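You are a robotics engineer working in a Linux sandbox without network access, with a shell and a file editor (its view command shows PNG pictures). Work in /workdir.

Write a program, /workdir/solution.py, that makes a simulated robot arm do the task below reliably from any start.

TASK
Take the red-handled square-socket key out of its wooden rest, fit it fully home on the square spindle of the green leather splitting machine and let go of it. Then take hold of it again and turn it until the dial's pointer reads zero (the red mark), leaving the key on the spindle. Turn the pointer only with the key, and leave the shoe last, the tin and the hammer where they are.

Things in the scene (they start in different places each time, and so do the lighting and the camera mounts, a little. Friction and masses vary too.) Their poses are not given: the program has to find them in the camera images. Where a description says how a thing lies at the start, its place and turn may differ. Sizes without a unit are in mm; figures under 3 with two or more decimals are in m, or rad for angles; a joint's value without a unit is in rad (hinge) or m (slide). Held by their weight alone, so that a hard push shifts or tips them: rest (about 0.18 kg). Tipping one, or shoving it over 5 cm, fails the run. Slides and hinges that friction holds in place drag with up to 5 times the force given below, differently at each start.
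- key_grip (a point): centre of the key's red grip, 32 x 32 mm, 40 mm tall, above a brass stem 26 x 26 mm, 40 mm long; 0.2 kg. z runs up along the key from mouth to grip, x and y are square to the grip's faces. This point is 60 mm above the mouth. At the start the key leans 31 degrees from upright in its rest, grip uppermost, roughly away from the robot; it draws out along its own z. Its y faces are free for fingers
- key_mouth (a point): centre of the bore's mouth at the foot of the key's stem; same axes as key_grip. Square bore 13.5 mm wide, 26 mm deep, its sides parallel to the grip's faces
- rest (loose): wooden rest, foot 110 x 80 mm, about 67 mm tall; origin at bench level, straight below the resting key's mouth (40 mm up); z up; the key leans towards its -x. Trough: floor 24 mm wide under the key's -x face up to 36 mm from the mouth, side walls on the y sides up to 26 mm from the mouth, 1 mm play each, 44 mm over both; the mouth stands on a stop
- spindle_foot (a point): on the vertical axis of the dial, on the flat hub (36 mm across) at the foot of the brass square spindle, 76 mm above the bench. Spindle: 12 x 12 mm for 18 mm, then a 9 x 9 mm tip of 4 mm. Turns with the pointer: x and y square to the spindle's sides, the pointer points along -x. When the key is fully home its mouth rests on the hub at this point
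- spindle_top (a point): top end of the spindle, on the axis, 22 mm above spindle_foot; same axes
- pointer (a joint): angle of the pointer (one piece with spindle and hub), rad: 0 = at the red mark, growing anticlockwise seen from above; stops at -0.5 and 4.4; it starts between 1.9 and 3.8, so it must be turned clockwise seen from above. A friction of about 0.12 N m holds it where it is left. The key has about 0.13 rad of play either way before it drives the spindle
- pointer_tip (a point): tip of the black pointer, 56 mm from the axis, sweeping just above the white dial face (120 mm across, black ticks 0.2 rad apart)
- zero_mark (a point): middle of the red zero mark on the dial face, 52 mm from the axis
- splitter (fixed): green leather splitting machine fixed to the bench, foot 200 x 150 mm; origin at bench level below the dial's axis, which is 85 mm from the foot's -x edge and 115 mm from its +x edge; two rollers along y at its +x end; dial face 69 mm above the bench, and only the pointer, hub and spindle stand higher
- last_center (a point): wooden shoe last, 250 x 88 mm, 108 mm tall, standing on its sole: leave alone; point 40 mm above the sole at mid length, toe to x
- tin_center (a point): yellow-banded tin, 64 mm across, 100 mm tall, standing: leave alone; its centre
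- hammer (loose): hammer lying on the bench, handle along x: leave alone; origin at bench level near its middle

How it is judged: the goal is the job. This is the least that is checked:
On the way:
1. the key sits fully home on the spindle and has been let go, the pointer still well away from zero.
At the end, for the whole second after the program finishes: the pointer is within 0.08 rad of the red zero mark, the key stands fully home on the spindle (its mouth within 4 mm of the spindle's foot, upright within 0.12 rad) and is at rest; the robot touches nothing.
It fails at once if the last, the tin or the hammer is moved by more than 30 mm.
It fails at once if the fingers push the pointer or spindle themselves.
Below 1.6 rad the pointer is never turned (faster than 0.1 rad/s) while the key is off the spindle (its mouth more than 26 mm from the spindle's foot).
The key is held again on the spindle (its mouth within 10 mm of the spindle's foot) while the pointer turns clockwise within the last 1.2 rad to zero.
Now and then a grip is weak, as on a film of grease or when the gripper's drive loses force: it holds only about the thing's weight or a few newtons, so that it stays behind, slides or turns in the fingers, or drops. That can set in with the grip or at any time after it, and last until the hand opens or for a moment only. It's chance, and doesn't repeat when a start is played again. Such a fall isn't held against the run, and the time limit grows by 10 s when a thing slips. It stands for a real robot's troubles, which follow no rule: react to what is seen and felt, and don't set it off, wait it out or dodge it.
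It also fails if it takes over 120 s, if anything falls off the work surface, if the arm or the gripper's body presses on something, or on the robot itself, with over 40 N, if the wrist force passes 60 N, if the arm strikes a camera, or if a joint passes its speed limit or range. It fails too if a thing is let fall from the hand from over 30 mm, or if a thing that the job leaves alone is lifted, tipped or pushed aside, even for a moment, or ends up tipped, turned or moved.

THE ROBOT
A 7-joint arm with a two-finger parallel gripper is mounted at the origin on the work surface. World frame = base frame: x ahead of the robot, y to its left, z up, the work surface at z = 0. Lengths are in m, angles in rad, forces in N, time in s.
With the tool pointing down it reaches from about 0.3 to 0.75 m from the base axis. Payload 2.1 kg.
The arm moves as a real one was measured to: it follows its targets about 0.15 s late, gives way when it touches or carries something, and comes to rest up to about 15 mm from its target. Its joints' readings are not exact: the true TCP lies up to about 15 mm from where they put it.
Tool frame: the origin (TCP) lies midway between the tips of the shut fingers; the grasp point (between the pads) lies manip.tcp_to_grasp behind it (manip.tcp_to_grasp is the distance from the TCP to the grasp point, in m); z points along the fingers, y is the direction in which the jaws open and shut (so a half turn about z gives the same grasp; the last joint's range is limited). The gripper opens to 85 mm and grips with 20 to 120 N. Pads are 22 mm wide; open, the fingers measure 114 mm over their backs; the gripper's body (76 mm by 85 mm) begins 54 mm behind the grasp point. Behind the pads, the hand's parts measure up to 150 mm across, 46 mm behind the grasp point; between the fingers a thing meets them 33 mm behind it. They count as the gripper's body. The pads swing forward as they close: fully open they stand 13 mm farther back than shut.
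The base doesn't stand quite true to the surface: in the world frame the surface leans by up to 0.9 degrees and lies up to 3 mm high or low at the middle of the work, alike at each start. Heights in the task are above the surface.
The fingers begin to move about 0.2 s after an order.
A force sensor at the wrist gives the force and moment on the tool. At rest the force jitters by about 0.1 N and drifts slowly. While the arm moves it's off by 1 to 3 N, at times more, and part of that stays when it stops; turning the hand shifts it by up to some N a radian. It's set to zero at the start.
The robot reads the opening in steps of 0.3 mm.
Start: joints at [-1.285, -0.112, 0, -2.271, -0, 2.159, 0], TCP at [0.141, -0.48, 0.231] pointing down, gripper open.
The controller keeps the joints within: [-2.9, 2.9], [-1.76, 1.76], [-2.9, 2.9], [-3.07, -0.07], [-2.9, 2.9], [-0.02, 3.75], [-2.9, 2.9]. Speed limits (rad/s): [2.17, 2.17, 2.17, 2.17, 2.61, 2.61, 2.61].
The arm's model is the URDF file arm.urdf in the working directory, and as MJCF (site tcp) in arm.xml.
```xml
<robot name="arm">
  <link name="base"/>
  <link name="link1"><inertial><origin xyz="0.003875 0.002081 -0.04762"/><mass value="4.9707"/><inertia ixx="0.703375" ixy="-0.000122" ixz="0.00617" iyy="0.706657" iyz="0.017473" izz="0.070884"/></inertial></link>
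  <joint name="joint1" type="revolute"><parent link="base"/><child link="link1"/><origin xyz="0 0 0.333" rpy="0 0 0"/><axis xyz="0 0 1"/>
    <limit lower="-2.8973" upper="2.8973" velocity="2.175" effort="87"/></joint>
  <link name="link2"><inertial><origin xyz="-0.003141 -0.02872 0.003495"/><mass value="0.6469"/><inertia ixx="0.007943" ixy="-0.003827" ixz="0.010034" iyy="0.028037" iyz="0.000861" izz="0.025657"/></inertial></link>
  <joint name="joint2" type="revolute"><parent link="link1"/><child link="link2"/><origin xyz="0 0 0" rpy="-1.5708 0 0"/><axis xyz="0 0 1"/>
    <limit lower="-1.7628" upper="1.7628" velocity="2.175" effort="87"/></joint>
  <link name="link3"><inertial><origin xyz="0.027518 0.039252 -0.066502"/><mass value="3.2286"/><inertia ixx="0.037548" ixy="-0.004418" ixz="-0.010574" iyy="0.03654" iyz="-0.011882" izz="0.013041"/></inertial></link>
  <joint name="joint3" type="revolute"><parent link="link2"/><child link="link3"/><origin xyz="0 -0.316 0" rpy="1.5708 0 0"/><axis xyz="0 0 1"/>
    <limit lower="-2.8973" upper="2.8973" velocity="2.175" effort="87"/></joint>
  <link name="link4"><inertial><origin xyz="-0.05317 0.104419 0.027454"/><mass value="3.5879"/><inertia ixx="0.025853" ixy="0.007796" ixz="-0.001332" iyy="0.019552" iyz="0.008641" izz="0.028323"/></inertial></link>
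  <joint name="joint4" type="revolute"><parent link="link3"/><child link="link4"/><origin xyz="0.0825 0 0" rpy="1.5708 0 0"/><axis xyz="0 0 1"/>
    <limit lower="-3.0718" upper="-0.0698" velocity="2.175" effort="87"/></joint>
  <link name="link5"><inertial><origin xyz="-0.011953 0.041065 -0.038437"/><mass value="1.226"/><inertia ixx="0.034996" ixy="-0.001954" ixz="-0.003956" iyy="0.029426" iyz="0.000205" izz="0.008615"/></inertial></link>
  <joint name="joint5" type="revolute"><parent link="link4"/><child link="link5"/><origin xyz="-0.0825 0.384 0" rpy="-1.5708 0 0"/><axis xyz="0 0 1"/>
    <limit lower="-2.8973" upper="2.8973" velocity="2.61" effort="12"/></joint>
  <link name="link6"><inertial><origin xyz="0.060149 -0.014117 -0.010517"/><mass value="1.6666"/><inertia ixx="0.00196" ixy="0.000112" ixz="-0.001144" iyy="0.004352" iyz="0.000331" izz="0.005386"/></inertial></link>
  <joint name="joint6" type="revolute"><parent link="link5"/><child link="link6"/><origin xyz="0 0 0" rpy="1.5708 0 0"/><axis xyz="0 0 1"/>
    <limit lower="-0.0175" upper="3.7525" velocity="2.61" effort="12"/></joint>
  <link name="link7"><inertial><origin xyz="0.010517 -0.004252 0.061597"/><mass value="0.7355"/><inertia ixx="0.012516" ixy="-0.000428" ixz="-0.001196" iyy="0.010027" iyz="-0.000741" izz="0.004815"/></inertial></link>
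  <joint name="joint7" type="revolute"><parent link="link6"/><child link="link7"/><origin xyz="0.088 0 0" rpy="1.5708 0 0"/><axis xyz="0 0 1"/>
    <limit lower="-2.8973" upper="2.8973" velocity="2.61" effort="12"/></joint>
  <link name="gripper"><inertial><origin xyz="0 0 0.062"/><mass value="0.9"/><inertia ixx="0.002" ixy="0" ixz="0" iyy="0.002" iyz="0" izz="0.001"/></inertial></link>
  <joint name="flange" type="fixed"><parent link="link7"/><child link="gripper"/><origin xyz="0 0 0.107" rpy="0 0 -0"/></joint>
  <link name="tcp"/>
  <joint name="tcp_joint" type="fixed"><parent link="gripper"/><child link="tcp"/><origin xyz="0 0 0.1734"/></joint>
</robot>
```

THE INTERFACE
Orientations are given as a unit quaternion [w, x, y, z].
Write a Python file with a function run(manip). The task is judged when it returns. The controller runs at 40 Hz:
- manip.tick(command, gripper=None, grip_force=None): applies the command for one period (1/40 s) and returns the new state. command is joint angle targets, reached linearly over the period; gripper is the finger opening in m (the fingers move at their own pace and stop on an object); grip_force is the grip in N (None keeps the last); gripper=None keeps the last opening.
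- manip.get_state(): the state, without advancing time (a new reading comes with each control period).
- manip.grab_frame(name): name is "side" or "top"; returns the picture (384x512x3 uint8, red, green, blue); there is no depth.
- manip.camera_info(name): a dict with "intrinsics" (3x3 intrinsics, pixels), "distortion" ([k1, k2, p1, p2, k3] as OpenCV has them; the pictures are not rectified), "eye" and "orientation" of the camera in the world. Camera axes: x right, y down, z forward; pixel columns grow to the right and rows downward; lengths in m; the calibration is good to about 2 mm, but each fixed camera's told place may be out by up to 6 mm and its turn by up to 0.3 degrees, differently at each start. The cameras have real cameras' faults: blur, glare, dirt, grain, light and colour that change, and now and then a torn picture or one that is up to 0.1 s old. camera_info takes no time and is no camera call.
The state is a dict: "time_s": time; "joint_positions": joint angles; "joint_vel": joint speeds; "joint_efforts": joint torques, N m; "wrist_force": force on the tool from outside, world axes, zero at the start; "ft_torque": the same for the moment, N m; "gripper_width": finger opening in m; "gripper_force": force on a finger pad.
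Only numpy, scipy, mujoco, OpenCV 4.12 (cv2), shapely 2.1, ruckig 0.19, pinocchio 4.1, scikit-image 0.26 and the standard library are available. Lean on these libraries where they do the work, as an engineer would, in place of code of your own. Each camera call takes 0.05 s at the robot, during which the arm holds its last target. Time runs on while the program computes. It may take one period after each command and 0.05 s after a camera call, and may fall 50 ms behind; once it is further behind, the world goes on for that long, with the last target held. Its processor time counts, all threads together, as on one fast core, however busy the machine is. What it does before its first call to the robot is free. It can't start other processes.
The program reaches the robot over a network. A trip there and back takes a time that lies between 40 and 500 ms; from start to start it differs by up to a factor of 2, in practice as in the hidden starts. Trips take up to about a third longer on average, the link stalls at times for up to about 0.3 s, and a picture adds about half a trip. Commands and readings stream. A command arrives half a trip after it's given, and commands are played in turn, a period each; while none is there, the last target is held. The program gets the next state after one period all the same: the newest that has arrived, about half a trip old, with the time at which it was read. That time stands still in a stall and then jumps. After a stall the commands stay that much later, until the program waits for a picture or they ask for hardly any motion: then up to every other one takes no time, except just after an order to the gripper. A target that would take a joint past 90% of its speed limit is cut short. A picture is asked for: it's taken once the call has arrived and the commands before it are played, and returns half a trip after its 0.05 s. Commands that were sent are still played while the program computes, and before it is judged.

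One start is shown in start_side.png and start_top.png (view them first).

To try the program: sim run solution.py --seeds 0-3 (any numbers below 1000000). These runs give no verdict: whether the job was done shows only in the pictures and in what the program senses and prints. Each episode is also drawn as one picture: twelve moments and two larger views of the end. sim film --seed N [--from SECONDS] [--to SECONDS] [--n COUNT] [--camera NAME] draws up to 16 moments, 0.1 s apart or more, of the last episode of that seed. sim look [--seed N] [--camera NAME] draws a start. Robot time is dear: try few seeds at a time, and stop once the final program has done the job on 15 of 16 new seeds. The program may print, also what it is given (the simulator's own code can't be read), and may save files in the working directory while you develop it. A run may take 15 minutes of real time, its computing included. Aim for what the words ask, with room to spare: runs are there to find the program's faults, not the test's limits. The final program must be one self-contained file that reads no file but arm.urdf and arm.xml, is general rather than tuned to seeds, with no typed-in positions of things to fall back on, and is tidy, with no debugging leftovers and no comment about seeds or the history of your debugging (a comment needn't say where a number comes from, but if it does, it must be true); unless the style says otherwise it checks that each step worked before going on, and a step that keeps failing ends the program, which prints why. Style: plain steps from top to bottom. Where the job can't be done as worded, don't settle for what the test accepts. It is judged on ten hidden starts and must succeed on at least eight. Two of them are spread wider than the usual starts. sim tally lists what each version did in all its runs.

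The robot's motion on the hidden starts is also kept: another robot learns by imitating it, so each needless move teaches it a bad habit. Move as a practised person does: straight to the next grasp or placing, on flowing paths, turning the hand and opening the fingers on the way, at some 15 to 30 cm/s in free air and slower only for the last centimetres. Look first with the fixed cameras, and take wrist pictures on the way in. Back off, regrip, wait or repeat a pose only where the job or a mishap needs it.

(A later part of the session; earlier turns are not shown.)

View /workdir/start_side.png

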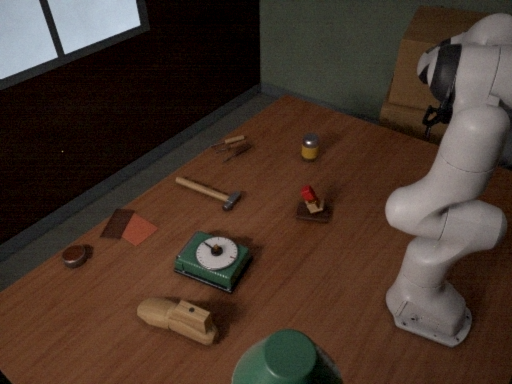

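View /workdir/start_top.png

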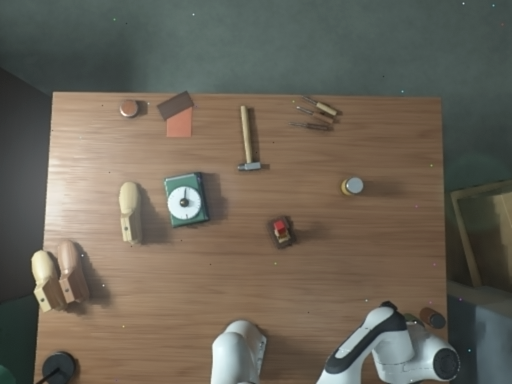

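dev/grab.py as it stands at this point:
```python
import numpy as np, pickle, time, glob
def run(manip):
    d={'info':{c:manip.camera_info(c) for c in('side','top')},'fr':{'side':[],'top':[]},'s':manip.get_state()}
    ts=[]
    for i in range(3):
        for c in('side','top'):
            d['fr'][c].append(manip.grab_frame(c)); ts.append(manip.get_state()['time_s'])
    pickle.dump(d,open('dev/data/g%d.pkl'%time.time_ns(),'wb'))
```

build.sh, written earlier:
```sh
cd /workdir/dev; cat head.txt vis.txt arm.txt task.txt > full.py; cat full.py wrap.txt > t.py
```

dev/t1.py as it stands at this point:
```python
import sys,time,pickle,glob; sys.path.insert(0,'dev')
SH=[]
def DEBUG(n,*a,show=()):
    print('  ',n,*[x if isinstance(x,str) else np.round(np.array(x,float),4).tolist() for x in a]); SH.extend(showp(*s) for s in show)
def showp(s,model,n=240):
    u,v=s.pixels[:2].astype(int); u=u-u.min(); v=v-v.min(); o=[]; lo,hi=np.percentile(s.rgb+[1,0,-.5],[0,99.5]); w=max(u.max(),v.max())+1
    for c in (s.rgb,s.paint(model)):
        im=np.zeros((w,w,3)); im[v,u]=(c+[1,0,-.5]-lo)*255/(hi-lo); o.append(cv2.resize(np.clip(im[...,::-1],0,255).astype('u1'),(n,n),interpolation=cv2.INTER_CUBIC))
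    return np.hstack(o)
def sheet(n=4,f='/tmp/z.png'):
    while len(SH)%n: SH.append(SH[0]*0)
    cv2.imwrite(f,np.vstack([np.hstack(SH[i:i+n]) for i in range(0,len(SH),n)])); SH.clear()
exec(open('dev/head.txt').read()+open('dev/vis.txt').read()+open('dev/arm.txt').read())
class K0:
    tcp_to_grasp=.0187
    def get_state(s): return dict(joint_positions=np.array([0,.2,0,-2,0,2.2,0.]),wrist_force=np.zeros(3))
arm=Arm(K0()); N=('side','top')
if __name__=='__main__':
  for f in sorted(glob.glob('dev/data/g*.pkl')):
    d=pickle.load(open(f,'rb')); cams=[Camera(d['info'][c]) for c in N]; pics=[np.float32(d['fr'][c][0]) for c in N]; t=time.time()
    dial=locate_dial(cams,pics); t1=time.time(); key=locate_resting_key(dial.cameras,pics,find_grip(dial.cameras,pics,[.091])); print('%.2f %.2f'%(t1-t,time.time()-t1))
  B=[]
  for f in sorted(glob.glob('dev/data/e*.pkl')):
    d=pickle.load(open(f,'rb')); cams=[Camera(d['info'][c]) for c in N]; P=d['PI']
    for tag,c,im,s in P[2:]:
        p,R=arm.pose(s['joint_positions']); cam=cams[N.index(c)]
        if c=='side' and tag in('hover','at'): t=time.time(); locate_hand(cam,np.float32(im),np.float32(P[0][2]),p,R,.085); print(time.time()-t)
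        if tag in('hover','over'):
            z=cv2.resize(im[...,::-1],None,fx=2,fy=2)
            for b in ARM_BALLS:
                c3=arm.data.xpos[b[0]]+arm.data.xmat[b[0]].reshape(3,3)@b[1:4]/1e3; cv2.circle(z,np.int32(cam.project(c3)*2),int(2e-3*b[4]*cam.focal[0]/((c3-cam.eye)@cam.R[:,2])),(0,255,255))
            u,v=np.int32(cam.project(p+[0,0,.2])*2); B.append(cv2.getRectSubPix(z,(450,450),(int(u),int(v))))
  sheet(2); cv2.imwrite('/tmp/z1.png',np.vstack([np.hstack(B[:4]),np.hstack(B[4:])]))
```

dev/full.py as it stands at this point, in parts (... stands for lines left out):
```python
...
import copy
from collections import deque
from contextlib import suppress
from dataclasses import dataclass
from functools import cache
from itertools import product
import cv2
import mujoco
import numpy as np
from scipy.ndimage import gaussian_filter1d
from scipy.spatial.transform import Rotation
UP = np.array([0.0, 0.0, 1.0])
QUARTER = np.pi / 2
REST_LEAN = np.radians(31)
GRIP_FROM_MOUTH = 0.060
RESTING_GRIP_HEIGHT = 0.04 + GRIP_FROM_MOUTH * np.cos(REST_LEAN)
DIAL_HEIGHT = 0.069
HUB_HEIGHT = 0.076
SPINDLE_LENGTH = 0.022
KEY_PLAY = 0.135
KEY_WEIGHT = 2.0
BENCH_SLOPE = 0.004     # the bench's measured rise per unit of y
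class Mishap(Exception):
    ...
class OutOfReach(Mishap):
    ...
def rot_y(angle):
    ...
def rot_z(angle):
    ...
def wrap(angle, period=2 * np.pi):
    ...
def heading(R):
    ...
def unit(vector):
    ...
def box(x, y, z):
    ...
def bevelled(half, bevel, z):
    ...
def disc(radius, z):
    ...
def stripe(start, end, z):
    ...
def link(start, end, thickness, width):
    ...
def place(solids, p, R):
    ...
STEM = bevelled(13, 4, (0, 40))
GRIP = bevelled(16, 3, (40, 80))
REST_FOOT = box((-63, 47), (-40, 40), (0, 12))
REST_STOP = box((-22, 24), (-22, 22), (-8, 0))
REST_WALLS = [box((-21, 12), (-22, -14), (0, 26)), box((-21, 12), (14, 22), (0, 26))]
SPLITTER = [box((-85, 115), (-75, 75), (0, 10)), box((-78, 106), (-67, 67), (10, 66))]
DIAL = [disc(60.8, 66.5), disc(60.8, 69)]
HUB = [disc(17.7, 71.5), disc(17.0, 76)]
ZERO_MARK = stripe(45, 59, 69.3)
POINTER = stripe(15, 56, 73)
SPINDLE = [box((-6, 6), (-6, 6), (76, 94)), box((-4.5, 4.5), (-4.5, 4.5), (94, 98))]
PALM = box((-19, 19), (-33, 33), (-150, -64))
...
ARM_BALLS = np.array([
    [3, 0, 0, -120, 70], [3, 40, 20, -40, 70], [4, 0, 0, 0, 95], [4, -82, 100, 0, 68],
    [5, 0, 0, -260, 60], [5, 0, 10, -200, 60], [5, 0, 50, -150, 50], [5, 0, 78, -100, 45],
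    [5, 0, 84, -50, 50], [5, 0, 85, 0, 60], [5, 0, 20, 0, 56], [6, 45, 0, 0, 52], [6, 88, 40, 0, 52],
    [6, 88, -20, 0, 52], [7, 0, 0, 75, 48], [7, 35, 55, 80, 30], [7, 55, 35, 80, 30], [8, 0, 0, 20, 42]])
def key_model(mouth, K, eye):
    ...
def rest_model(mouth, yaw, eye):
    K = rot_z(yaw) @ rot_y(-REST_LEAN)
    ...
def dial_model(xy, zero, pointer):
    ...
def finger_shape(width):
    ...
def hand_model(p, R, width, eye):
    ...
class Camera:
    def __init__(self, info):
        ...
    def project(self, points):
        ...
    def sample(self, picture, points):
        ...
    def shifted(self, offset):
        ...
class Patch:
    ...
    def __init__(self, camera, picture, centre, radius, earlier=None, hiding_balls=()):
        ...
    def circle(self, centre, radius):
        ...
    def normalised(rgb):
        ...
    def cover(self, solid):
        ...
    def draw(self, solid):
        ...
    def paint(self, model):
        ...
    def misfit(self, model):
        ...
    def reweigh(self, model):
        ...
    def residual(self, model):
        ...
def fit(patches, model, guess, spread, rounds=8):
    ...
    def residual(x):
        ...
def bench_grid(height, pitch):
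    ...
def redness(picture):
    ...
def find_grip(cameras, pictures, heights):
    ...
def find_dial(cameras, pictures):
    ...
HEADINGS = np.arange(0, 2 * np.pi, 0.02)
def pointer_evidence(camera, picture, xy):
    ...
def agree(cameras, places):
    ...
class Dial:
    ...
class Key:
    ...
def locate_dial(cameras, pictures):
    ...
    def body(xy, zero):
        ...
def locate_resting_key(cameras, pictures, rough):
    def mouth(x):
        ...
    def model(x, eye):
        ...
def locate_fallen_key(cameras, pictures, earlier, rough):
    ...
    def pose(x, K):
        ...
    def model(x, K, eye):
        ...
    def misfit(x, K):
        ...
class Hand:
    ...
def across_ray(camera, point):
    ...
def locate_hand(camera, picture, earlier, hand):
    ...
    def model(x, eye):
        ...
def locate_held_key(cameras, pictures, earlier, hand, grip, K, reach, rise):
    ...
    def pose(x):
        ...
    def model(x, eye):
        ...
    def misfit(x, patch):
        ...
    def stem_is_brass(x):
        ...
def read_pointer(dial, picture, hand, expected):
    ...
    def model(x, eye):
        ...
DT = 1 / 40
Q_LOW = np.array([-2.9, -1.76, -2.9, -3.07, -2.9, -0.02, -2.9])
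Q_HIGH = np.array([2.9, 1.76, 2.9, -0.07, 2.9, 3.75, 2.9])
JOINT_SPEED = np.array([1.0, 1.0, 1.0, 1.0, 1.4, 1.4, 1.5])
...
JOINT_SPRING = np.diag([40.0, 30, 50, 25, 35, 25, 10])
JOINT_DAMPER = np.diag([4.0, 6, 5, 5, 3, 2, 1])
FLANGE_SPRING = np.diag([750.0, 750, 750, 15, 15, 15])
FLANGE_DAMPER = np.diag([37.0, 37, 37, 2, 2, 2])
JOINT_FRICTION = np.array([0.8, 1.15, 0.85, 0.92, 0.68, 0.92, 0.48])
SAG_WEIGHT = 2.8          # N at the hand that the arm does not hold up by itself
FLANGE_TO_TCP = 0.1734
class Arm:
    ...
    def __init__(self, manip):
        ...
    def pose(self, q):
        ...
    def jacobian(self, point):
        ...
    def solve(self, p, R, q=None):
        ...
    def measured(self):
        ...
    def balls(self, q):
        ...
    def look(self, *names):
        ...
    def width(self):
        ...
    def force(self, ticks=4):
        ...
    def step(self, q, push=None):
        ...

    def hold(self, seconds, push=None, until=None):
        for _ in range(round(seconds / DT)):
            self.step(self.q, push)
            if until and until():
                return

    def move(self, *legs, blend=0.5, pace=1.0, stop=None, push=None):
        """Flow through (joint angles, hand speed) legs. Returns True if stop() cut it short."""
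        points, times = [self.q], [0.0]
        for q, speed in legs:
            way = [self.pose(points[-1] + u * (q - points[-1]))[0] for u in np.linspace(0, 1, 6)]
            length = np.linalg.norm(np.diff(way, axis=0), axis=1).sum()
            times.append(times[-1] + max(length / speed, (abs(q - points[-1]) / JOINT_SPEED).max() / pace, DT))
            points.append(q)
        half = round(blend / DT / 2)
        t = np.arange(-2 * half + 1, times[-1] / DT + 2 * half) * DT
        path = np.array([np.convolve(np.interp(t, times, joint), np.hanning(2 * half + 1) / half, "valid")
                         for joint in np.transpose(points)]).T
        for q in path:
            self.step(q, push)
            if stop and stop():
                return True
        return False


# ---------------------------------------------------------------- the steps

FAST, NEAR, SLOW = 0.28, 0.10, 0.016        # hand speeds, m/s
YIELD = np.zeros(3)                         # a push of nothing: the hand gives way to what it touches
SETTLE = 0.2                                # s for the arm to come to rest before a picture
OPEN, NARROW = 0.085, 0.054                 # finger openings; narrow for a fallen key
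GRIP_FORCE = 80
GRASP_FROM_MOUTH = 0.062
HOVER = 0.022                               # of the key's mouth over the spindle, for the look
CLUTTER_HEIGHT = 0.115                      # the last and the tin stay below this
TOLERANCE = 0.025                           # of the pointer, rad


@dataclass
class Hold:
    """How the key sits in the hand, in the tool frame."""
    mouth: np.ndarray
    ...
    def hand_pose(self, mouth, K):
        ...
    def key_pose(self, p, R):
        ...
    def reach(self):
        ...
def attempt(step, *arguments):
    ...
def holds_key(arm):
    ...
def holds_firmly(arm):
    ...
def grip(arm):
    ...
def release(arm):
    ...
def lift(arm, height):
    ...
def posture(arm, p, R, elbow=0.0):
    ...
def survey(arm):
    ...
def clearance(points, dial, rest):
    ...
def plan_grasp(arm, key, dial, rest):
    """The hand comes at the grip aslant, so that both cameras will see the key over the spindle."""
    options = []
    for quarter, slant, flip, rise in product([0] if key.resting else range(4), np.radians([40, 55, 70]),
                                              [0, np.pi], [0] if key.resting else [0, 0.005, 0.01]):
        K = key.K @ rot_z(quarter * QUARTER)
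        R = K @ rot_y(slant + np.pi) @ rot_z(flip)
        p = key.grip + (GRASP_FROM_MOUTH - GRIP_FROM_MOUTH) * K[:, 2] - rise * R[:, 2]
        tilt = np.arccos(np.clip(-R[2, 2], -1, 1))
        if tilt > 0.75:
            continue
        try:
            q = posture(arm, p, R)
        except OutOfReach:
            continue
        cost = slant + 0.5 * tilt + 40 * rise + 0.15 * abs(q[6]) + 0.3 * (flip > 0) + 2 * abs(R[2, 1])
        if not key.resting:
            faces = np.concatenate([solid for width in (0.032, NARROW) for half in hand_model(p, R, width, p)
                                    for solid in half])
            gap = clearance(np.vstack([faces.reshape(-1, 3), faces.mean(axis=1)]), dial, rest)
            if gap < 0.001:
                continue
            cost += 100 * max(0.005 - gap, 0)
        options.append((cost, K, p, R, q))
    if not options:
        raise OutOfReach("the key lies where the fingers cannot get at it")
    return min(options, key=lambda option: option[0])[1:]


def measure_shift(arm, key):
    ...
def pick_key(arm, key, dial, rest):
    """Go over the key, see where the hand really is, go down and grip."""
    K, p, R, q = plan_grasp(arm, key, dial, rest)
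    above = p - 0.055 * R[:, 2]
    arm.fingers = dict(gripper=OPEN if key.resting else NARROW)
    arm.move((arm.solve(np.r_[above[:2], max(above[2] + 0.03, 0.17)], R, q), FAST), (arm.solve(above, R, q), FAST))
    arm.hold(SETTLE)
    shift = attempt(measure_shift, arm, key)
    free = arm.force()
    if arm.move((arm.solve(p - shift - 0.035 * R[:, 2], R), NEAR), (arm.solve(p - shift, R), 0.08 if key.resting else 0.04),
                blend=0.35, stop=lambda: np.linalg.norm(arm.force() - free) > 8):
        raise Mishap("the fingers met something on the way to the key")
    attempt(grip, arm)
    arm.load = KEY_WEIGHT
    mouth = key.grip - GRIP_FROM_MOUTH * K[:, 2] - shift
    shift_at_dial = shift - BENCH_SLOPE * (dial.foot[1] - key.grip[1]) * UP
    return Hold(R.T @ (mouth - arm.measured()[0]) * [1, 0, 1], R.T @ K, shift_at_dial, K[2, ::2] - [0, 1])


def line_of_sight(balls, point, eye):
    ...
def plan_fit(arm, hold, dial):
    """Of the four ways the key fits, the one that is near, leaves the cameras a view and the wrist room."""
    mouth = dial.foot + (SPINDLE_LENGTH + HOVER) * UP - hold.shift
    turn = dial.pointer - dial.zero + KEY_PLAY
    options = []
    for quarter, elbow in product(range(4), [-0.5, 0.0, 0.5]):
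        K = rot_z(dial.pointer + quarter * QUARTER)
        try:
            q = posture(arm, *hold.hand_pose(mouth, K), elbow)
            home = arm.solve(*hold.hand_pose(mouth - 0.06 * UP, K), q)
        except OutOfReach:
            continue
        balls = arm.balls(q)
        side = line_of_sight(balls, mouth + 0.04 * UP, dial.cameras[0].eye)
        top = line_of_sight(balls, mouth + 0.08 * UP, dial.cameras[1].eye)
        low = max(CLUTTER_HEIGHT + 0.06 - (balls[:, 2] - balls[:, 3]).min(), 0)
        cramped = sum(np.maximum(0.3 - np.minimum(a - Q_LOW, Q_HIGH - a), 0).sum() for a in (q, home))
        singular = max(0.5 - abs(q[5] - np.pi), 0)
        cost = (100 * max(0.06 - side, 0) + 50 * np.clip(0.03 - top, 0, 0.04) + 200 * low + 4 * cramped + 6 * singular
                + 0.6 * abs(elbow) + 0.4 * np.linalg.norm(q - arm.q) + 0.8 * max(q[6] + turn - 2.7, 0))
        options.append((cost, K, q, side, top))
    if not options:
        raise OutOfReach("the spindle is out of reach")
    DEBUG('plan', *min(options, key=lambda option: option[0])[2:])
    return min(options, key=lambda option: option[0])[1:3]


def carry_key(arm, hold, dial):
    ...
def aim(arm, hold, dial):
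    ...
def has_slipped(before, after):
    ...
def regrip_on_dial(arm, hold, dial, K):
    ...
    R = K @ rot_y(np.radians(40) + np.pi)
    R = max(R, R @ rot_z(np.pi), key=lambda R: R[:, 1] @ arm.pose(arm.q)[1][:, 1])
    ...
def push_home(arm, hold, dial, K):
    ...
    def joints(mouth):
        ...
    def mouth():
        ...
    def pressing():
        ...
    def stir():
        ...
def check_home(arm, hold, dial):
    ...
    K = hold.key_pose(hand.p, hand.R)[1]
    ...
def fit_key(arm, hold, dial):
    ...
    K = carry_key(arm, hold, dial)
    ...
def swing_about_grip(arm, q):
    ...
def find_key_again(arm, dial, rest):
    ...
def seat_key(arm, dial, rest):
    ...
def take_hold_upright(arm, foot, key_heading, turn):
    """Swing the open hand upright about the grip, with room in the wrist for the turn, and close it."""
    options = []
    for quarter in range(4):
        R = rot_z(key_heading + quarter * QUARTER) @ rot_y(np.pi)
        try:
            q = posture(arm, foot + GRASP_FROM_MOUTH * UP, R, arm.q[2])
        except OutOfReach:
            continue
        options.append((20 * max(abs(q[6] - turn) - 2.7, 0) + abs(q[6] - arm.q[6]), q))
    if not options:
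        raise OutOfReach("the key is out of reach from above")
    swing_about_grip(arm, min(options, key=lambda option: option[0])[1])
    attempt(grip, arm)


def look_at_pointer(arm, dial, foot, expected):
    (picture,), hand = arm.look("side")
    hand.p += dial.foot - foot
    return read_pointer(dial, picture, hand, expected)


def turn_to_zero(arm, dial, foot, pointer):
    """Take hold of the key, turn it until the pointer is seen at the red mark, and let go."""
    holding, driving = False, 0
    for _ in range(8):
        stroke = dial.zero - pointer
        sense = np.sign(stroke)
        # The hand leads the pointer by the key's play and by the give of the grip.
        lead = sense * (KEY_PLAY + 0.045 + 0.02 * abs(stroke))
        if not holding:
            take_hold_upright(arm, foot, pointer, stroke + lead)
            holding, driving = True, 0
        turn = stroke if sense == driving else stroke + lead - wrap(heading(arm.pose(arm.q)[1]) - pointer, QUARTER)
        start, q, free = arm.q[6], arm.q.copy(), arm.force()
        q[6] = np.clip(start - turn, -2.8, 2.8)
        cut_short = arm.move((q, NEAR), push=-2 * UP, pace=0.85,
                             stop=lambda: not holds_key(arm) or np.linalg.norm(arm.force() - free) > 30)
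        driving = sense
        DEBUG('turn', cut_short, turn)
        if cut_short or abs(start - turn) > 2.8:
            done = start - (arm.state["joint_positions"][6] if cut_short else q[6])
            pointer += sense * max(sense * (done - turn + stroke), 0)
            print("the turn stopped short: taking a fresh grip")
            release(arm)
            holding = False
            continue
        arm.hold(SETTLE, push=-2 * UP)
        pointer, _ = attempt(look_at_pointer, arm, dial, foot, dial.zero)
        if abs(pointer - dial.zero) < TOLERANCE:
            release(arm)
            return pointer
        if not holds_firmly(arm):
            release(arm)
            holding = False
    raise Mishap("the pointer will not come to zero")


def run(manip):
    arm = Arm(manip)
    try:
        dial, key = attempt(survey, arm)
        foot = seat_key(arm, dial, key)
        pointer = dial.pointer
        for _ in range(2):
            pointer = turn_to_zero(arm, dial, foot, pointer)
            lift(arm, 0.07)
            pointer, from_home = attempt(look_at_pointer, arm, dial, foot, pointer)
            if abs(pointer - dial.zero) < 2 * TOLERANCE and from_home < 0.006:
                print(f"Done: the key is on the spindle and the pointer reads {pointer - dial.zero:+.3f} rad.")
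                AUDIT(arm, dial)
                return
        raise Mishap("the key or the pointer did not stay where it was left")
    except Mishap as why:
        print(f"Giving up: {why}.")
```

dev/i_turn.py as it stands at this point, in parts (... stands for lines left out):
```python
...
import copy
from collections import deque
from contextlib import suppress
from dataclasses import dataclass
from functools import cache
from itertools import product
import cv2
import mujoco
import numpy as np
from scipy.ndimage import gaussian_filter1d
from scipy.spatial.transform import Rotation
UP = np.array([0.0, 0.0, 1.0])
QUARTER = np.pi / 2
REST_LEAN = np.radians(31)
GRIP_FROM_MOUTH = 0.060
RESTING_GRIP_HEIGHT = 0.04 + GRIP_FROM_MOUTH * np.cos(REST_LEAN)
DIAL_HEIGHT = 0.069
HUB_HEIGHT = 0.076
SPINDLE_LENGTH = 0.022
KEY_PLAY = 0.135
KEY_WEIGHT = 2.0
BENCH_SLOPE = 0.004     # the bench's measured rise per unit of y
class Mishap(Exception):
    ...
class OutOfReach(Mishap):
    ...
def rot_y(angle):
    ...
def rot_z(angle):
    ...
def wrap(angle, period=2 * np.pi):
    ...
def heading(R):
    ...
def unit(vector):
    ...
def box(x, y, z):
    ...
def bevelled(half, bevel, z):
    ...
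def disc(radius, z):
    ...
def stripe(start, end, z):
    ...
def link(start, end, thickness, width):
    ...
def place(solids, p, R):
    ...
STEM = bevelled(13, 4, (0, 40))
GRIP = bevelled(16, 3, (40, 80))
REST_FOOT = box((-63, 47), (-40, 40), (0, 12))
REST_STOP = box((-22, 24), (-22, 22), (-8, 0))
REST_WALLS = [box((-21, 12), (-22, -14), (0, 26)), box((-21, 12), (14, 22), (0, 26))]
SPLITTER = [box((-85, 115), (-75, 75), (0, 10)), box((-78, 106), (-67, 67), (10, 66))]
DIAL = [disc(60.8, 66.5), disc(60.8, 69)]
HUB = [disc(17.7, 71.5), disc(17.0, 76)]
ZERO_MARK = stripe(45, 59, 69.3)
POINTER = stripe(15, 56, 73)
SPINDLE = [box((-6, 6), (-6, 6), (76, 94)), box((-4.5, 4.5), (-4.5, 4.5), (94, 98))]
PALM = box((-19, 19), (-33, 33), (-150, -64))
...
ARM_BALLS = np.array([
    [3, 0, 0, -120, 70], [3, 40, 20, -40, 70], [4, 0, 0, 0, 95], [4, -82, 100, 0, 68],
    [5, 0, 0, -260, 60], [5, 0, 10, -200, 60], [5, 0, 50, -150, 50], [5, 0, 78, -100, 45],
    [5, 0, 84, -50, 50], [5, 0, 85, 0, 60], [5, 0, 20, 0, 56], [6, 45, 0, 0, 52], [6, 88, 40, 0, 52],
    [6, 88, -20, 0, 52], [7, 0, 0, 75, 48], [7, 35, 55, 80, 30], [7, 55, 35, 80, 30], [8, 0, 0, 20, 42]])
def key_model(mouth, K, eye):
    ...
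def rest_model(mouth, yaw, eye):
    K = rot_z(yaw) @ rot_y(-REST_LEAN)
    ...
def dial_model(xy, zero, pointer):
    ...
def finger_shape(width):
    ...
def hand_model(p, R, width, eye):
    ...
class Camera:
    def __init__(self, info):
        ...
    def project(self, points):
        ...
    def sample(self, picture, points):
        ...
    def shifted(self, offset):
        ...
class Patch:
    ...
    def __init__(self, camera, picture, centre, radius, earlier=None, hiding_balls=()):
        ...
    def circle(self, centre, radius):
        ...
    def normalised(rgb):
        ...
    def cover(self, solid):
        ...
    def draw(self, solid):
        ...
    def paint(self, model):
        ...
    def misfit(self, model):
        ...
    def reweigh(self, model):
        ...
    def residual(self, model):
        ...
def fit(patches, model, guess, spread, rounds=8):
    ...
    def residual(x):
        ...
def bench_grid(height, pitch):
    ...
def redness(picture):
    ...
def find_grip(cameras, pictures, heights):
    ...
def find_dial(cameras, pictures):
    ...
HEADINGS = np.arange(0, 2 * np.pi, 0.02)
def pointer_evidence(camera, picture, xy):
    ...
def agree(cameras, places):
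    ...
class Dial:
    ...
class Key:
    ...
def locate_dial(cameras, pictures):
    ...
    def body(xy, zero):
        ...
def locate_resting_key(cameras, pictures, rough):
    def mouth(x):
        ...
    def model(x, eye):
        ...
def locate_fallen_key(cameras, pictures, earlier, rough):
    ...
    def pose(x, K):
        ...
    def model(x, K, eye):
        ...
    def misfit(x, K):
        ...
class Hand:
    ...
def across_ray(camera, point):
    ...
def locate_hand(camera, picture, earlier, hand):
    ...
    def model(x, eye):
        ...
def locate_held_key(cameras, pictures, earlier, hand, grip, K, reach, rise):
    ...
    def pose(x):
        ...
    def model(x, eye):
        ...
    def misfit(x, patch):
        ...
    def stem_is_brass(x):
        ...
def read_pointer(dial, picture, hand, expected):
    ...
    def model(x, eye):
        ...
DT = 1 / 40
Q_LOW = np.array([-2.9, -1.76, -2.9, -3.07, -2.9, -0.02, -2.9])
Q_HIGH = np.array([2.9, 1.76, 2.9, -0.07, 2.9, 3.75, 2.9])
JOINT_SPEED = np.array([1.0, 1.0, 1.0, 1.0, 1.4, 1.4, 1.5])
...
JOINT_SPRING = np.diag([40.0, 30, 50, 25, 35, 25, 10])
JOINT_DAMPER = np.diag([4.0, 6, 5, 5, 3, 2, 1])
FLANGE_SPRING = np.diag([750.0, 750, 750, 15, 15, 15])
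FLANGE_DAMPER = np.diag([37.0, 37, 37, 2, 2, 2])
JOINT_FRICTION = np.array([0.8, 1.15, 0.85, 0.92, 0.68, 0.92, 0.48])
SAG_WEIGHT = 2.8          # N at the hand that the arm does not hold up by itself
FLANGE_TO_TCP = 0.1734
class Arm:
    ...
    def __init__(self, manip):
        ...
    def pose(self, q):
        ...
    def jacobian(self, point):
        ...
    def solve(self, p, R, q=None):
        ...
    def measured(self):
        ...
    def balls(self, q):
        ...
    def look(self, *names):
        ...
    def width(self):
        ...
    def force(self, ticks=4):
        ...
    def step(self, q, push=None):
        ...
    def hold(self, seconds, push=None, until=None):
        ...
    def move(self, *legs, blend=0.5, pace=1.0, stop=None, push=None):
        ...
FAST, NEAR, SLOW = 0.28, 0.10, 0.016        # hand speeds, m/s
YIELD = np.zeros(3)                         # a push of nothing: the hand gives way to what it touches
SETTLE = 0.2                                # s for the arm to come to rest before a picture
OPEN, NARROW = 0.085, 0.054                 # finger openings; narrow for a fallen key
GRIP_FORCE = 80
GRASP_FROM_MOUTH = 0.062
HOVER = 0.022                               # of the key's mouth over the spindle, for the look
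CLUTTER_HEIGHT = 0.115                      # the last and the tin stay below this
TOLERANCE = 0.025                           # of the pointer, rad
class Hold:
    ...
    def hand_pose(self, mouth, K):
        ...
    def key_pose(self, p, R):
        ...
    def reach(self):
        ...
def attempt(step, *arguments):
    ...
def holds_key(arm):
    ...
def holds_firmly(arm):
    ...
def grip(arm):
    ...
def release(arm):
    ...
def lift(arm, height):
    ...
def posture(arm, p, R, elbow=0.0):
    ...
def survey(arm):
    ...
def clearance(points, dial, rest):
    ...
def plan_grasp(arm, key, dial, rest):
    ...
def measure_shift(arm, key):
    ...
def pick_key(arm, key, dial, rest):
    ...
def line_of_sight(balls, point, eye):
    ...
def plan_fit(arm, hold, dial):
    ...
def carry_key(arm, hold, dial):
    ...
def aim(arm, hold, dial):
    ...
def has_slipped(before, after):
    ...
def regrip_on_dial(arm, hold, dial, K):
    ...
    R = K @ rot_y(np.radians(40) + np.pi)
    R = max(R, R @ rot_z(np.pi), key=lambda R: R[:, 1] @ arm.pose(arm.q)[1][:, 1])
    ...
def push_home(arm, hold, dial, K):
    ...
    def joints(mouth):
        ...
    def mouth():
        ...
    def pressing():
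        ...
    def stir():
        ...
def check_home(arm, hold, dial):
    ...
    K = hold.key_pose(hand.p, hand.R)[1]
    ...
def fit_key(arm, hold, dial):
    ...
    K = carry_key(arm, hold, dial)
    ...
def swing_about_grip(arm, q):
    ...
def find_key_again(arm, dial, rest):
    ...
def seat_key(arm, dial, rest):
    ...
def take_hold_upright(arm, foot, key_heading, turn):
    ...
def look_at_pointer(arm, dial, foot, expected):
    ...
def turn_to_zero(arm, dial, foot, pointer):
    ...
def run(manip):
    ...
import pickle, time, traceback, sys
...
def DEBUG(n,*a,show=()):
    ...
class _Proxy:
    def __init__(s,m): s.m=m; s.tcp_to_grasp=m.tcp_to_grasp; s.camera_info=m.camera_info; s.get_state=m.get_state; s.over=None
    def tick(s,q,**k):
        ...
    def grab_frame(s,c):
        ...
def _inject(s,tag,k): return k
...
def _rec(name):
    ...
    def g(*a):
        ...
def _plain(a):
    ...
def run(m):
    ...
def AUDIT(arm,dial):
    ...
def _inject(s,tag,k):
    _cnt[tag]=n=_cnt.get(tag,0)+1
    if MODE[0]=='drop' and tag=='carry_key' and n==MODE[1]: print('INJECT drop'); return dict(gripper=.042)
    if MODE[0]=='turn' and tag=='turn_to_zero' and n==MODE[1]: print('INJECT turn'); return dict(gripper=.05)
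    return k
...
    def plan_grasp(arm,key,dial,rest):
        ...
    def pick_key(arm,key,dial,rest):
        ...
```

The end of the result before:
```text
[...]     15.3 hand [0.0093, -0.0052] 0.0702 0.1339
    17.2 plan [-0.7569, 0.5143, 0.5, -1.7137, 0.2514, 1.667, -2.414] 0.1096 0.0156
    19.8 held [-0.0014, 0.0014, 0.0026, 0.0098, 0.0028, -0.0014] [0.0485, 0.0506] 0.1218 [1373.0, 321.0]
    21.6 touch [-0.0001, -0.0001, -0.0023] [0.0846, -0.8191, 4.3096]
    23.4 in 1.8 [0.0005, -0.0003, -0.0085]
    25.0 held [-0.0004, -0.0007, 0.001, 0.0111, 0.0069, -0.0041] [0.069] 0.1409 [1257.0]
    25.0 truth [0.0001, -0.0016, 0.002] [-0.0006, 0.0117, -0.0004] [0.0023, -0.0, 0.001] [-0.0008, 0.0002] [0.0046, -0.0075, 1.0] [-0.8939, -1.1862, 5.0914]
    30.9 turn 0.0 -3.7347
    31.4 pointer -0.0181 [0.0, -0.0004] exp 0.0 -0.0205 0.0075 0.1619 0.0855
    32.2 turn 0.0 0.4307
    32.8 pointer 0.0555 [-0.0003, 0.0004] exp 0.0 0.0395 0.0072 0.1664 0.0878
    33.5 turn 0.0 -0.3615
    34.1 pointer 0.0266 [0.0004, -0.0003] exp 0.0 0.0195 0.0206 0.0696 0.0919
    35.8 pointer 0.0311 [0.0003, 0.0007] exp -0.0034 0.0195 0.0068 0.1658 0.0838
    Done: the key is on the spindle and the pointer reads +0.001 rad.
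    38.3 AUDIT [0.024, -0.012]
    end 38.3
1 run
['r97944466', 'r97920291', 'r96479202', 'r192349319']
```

```bash
cd /workdir; python - <<'E'
s=open('dev/arm.txt').read()
a=s.index("    def move(self")
s=s[:a]+'''    def path(self, legs, blend=0.5, pace=1.0):
        """References that flow through (joint angles, hand speed) legs, rounded over blend seconds."""
        points, times = [self.q], [0.0]
        for q, speed in legs:
            way = [self.pose(points[-1] + u * (q - points[-1]))[0] for u in np.linspace(0, 1, 6)]
            length = np.linalg.norm(np.diff(way, axis=0), axis=1).sum()
            times.append(times[-1] + max(length / speed, (abs(q - points[-1]) / JOINT_SPEED).max() / pace, DT))
            points.append(q)
        half = round(blend / DT / 2)
        t = np.arange(-2 * half + 1, times[-1] / DT + 2 * half) * DT
        return np.transpose([np.convolve(np.interp(t, times, joint), np.hanning(2 * half + 1) / half, "valid")
                             for joint in np.transpose(points)])

    def move(self, *legs, blend=0.5, pace=1.0, stop=None, push=None):
        """Follow the legs. Returns True if stop() cut the move short."""
        for q in self.path(legs, blend, pace):
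            self.step(q, push)
            if stop and stop():
                return True
        return False
'''
open('dev/arm.txt','w').write(s)
s=open('dev/task.txt').read()
s=s.replace("OPEN, NARROW = 0.085, 0.054                 # finger openings; narrow for a fallen key","OPEN, READY, NARROW = 0.085, 0.068, 0.054   # finger openings: to turn about the key, to pick it, if it fell")
s=s.replace("OPEN if key.resting else NARROW","READY if key.resting else NARROW").replace("TOLERANCE = 0.025","TOLERANCE = 0.03 ").replace("< 2 * TOLERANCE","< 1.7 * TOLERANCE")
s=s.replace("np.radians([40, 55, 70])","np.radians([40, 55, 68, 80])")
s=s.replace("""        try:
            q = posture(arm, p, R)
        except OutOfReach:
            continue
        cost = slant""","""        above = p - 0.055 * R[:, 2]
        try:
            q = posture(arm, p, R)
            way_in = [arm.solve(at, R, q) for at in (np.r_[above[:2], max(above[2] + 0.03, 0.17)], above)]
        except OutOfReach:
            continue
        stretched = max(way_in[0][3] + 0.9, 0)
        cost = 3 * stretched + slant""").replace("options.append((cost, K, p, R, q))","options.append((cost, K, p, R, way_in))")
s=s.replace("""    K, p, R, q = plan_grasp(arm, key, dial, rest)
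    above = p - 0.055 * R[:, 2]
""","""    K, p, R, way_in = plan_grasp(arm, key, dial, rest)
""").replace("arm.move((arm.solve(np.r_[above[:2], max(above[2] + 0.03, 0.17)], R, q), FAST), (arm.solve(above, R, q), FAST))","arm.move(*[(q, FAST) for q in way_in])")
a=s.index("def turn_to_zero"); b=s.index("def run(")
s=s[:a]+'''def turn_key(arm, angle):
    """Turn the hand anticlockwise by an angle, and further by what the grip gives under the load.

    Returns how much of the angle is left if the key twists in the fingers or the wrist runs out of room.
    """
    goal, free, unloaded, give = arm.q[6] - angle, arm.force(), arm.state["ft_torque"][2], 0.0
    q = np.r_[arm.q[:6], np.clip(goal, -2.68, 2.68)]
    for reference in arm.path([(q, NEAR)], pace=0.85):
        give += 0.06 * (GRIP_GIVE * np.clip(arm.state["ft_torque"][2] - unloaded, -0.7, 0.7) - give)
        arm.step(np.r_[reference[:6], np.clip(reference[6] + give, -2.82, 2.82)], push=-2 * UP)
        if not holds_key(arm) or np.linalg.norm(arm.force() - free) > 30:
            return arm.state["joint_positions"][6] - give - goal
    arm.hold(SETTLE, push=-2 * UP)
    return q[6] - goal


def turn_to_zero(arm, dial, foot, pointer):
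    """Take hold of the key, turn it until the pointer is seen at the red mark, and let go."""
    holding = False
    for _ in range(8):
        stroke = dial.zero - pointer
        sense = np.sign(stroke)
        if not holding:
            take_hold_upright(arm, foot, pointer, stroke + sense * KEY_PLAY)
            holding, driving = True, 0
        left = turn_key(arm, 1.008 * stroke + (sense - driving) * KEY_PLAY)
        driving = sense
        DEBUG('turn', stroke, left)
        if sense * left > 0.5:
            pointer = dial.zero - sense * min(abs(left), abs(stroke))
        else:
            pointer, _ = attempt(look_at_pointer, arm, dial, foot, dial.zero - left)
        if abs(pointer - dial.zero) < TOLERANCE:
            release(arm)
            return pointer
        if left or not holds_firmly(arm):
            print("the turn stopped short: taking a fresh grip")
            release(arm)
            holding = False
    raise Mishap("the pointer will not come to zero")


'''+s[b:]
s=s.replace("GRIP_FORCE = 80\n","GRIP_FORCE = 80\nGRIP_GIVE = 0.22                            # rad per N m by which the pointer trails the wrist\n")
s=s.replace("20 * max(abs(q[6] - turn) - 2.7, 0)","20 * max(abs(q[6] - turn) - 2.6, 0)").replace("max(q[6] + turn - 2.7, 0)","max(q[6] + turn - 2.6, 0)")
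open('dev/task.txt','w').write(s)
E
sed -i "s/K,p,R,q=_pg/K,p,R,q=_pg/; s/tag=='turn_to_zero'/tag=='turn_key'/" dev/inj.txt
sh dev/build.sh; sed -i 's/range(3)/range(1)/; s/data\/g%d/data\/h%d/' dev/grab.py; sim run dev/grab.py --seeds 100-139 | tail -1
cat > dev/a14.py <<'E'
import sys,pickle,glob,time; import numpy as np
DEBUG=lambda n,*a,show=():LOG.append((n,a)); LOG=[]
exec(open('dev/full.py').read())
np.set_printoptions(suppress=True,precision=3,linewidth=220)
Q0=np.array([-1.285,-.112,0,-2.271,0,2.159,0])
class M:
    tcp_to_grasp=.0187
    def __init__(s,d): s.d=d
    def get_state(s): return dict(joint_positions=Q0,wrist_force=np.zeros(3),gripper_width=.085)
    def camera_info(s,c): return s.d['info'][c]
    def grab_frame(s,c): return s.d['fr'][c][0]
if __name__=='__main__':
  for i,f in enumerate(sorted(glob.glob('dev/data/h*.pkl'))):
    LOG.clear(); d=pickle.load(open(f,'rb')); arm=Arm(M(d))
    try:
        dial,key=survey(arm); z,fo,e=LOG[0][1]; r=LOG[1][1][0]
        print(i,dial.foot[:2],'yaw %.2f read %.2f'%(wrap(dial.zero-np.pi),dial.pointer-dial.zero),key.grip[:2],'%.2f'%wrap(heading(key.K)-np.pi),'| zeros',np.r_[z,fo[:,2]]-dial.zero,'dptr %.3f'%np.diff(fo[:,3])[0],'dkey',np.diff(r,axis=0)[0])
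    except Mishap as w: print(i,'FAIL',w,LOG)
E
OMP_NUM_THREADS=1 python dev/a14.py
```

```text
40 run
0 [ 0.614 -0.196] yaw -0.13 read 1.94 [0.634 0.25 ] -0.03 | zeros [-0.001 -0.005  0.029  0.001] dptr 0.002 dkey [-0.001 -0.002 -0.001]
1 [0.495 0.222] yaw -0.75 read 3.00 [ 0.501 -0.132] 0.10 | zeros [ 0.005 -0.007  0.003 -0.003] dptr -0.005 dkey [-0.001  0.    -0.035]
2 [0.623 0.139] yaw -0.67 read 2.92 [ 0.57  -0.161] 0.47 | zeros [ 0.003 -0.002 -0.004  0.002] dptr 0.009 dkey [-0.001  0.001 -0.027]
3 [ 0.491 -0.211] yaw 0.42 read 3.70 [0.425 0.191] 0.18 | zeros [-0.015  0.005  0.053 -0.005] dptr -0.001 dkey [-0.002  0.001  0.017]
4 [0.539 0.253] yaw 0.17 read 2.39 [ 0.515 -0.152] 0.19 | zeros [-0.     0.     0.021 -0.019] dptr -0.005 dkey [ 0.     0.002 -0.022]
5 [0.514 0.144] yaw -0.27 read 3.44 [ 0.618 -0.055] 0.32 | zeros [-0.003  0.002  0.003 -0.002] dptr -0.015 dkey [-0.001 -0.001 -0.023]
6 [ 0.519 -0.099] yaw 0.47 read 2.16 [0.564 0.236] -0.34 | zeros [-0.002 -0.003  0.009  0.002] dptr -0.016 dkey [ 0.001 -0.003  0.024]
7 [0.556 0.289] yaw 0.36 read 2.09 [ 0.572 -0.292] 0.34 | zeros [-0.003  0.003  0.022 -0.014] dptr -0.001 dkey [-0.003  0.002 -0.021]
8 [0.563 0.191] yaw -0.27 read 2.36 [ 0.518 -0.303] -0.13 | zeros [-0.012  0.015  0.002 -0.002] dptr -0.008 dkey [ 0.001 -0.002 -0.013]
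9 [ 0.531 -0.223] yaw -0.37 read 2.26 [0.626 0.154] -0.34 | zeros [-0.013  0.001  0.021 -0.001] dptr -0.008 dkey [-0.003  0.004  0.007]
10 [ 0.487 -0.187] yaw -0.02 read 3.09 [0.695 0.127] -0.11 | zeros [-0.002 -0.007  0.032  0.002] dptr -0.014 dkey [ 0.001 -0.005  0.002]
11 [0.57  0.076] yaw -0.31 read 2.66 [ 0.566 -0.111] 0.36 | zeros [-0.001 -0.008  0.001  0.001] dptr -0.018 dkey [-0.001  0.    -0.091]
12 [0.474 0.09 ] yaw -0.49 read 3.37 [ 0.542 -0.14 ] -0.10 | zeros [-0.016  0.002 -0.002  0.002] dptr -0.022 dkey [ 0.001  0.002 -0.042]
13 [0.575 0.179] yaw 0.04 read 2.15 [ 0.673 -0.088] -0.48 | zeros [-0.003 -0.005  0.012  0.003] dptr -0.024 dkey [-0.002 -0.002 -0.023]
14 [ 0.518 -0.205] yaw 0.34 read 2.17 [0.641 0.258] -0.13 | zeros [-0.007 -0.006  0.032  0.006] dptr -0.009 dkey [ 0.    -0.    -0.001]
15 [ 0.465 -0.163] yaw 0.15 read 2.12 [0.667 0.118] -0.18 | zeros [-0.019  0.004  0.012 -0.004] dptr -0.005 dkey [ 0.002 -0.002  0.017]
16 [0.549 0.204] yaw 0.23 read 3.68 [ 0.675 -0.111] 0.41 | zeros [ 0.003 -0.003  0.01  -0.013] dptr -0.013 dkey [ 0.001  0.001 -0.011]
17 [0.527 0.177] yaw -0.65 read 2.03 [ 0.55  -0.278] 0.52 | zeros [-0.009 -0.002  0.002  0.006] dptr 0.011 dkey [ 0.002 -0.003 -0.026]
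18 [ 0.506 -0.14 ] yaw 0.15 read 2.67 [0.617 0.182] 0.52 | zeros [-0.017  0.009  0.018 -0.009] dptr -0.004 dkey [-0.001 -0.001 -0.023]
19 [0.582 0.095] yaw -0.22 read 3.17 [ 0.482 -0.29 ] -0.56 | zeros [ 0.001 -0.001  0.019 -0.016] dptr 0.004 dkey [-0.    -0.     0.015]
20 [0.592 0.093] yaw -0.30 read 2.25 [ 0.533 -0.265] 0.05 | zeros [-0.003 -0.005  0.003  0.003] dptr -0.006 dkey [-0.     0.    -0.044]
21 [0.423 0.228] yaw 0.06 read 2.66 [ 0.596 -0.194] -0.15 | zeros [ 0.006 -0.003 -0.002  0.002] dptr -0.047 dkey [-0.001 -0.004 -0.017]
22 [ 0.544 -0.187] yaw 0.33 read 3.35 [0.518 0.166] -0.18 | zeros [-0.018  0.001  0.008 -0.001] dptr -0.032 dkey [-0.    -0.002  0.018]
23 [ 0.459 -0.134] yaw -0.65 read 2.27 [0.6   0.239] 0.22 | zeros [-0.007  0.025 -0.008  0.007] dptr 0.030 dkey [-0.002  0.    -0.012]
24 [0.595 0.206] yaw -0.04 read 3.38 [ 0.541 -0.032] 0.87 | zeros [-0.005  0.025  0.005 -0.009] dptr -0.021 dkey [0.002 0.    0.093]
25 [ 0.613 -0.178] yaw 0.54 read 2.36 [0.69  0.137] 0.33 | zeros [ 0.004 -0.004  0.033 -0.005] dptr -0.009 dkey [-0.001  0.004 -0.032]
26 [0.528 0.16 ] yaw 0.46 read 2.80 [ 0.605 -0.238] 0.05 | zeros [-0.005  0.005  0.019 -0.022] dptr -0.005 dkey [-0.     0.002 -0.021]
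27 [0.562 0.23 ] yaw 0.29 read 2.69 [ 0.492 -0.248] 0.19 | zeros [ 0.018 -0.02   0.011 -0.011] dptr -0.020 dkey [-0.001 -0.001 -0.029]
28 [ 0.479 -0.253] yaw 0.19 read 3.05 [0.463 0.12 ] -0.27 | zeros [-0.025  0.017  0.009 -0.009] dptr -0.011 dkey [0.002 0.    0.066]
29 [ 0.421 -0.252] yaw -0.18 read 3.19 [0.532 0.295] 0.76 | zeros [-0.007 -0.     0.023  0.   ] dptr -0.003 dkey [-0.002  0.004  0.023]
30 [ 0.484 -0.187] yaw 0.03 read 2.18 [0.479 0.241] 0.06 | zeros [-0.011  0.01   0.015 -0.01 ] dptr 0.001 dkey [-0.005  0.002  0.011]
31 [0.623 0.098] yaw -0.40 read 2.11 [ 0.594 -0.225] 0.06 | zeros [-0.014  0.004 -0.002  0.002] dptr -0.004 dkey [-0.002  0.001 -0.029]
32 [ 0.451 -0.181] yaw 0.24 read 3.76 [0.514 0.191] 0.42 | zeros [ 0.002 -0.002  0.029 -0.01 ] dptr -0.024 dkey [ 0.    -0.001  0.002]
33 [0.619 0.216] yaw 0.03 read 3.04 [ 0.625 -0.082] 0.21 | zeros [-0.003  0.003  0.039 -0.003] dptr -0.008 dkey [-0.001  0.004 -0.035]
34 [ 0.613 -0.248] yaw 0.30 read 2.49 [0.602 0.249] -0.03 | zeros [-0.012 -0.008  0.047  0.008] dptr 0.015 dkey [-0.004  0.002 -0.018]
35 [0.606 0.108] yaw 0.43 read 3.61 [ 0.515 -0.119] 0.23 | zeros [ 0.005 -0.003  0.001 -0.001] dptr -0.021 dkey [ 0.001 -0.    -0.037]
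36 [0.467 0.159] yaw 0.19 read 2.82 [ 0.591 -0.138] -0.17 | zeros [-0.01   0.019  0.009 -0.009] dptr -0.006 dkey [ 0.004 -0.001 -0.016]
37 [0.428 0.253] yaw 0.04 read 2.86 [ 0.464 -0.188] -0.27 | zeros [ 0.007 -0.027  0.018 -0.007] dptr -0.013 dkey [ 0.001  0.    -0.014]
38 [0.47  0.171] yaw 0.48 read 2.52 [ 0.498 -0.234] -0.69 | zeros [ 0.009 -0.013  0.009 -0.009] dptr 0.001 dkey [ 0.001 -0.     0.005]
39 [0.562 0.044] yaw -0.27 read 3.75 [ 0.491 -0.18 ] -0.37 | zeros [-0.007 -0.002  0.004  0.002] dptr -0.034 dkey [-0.001  0.001 -0.033]
```

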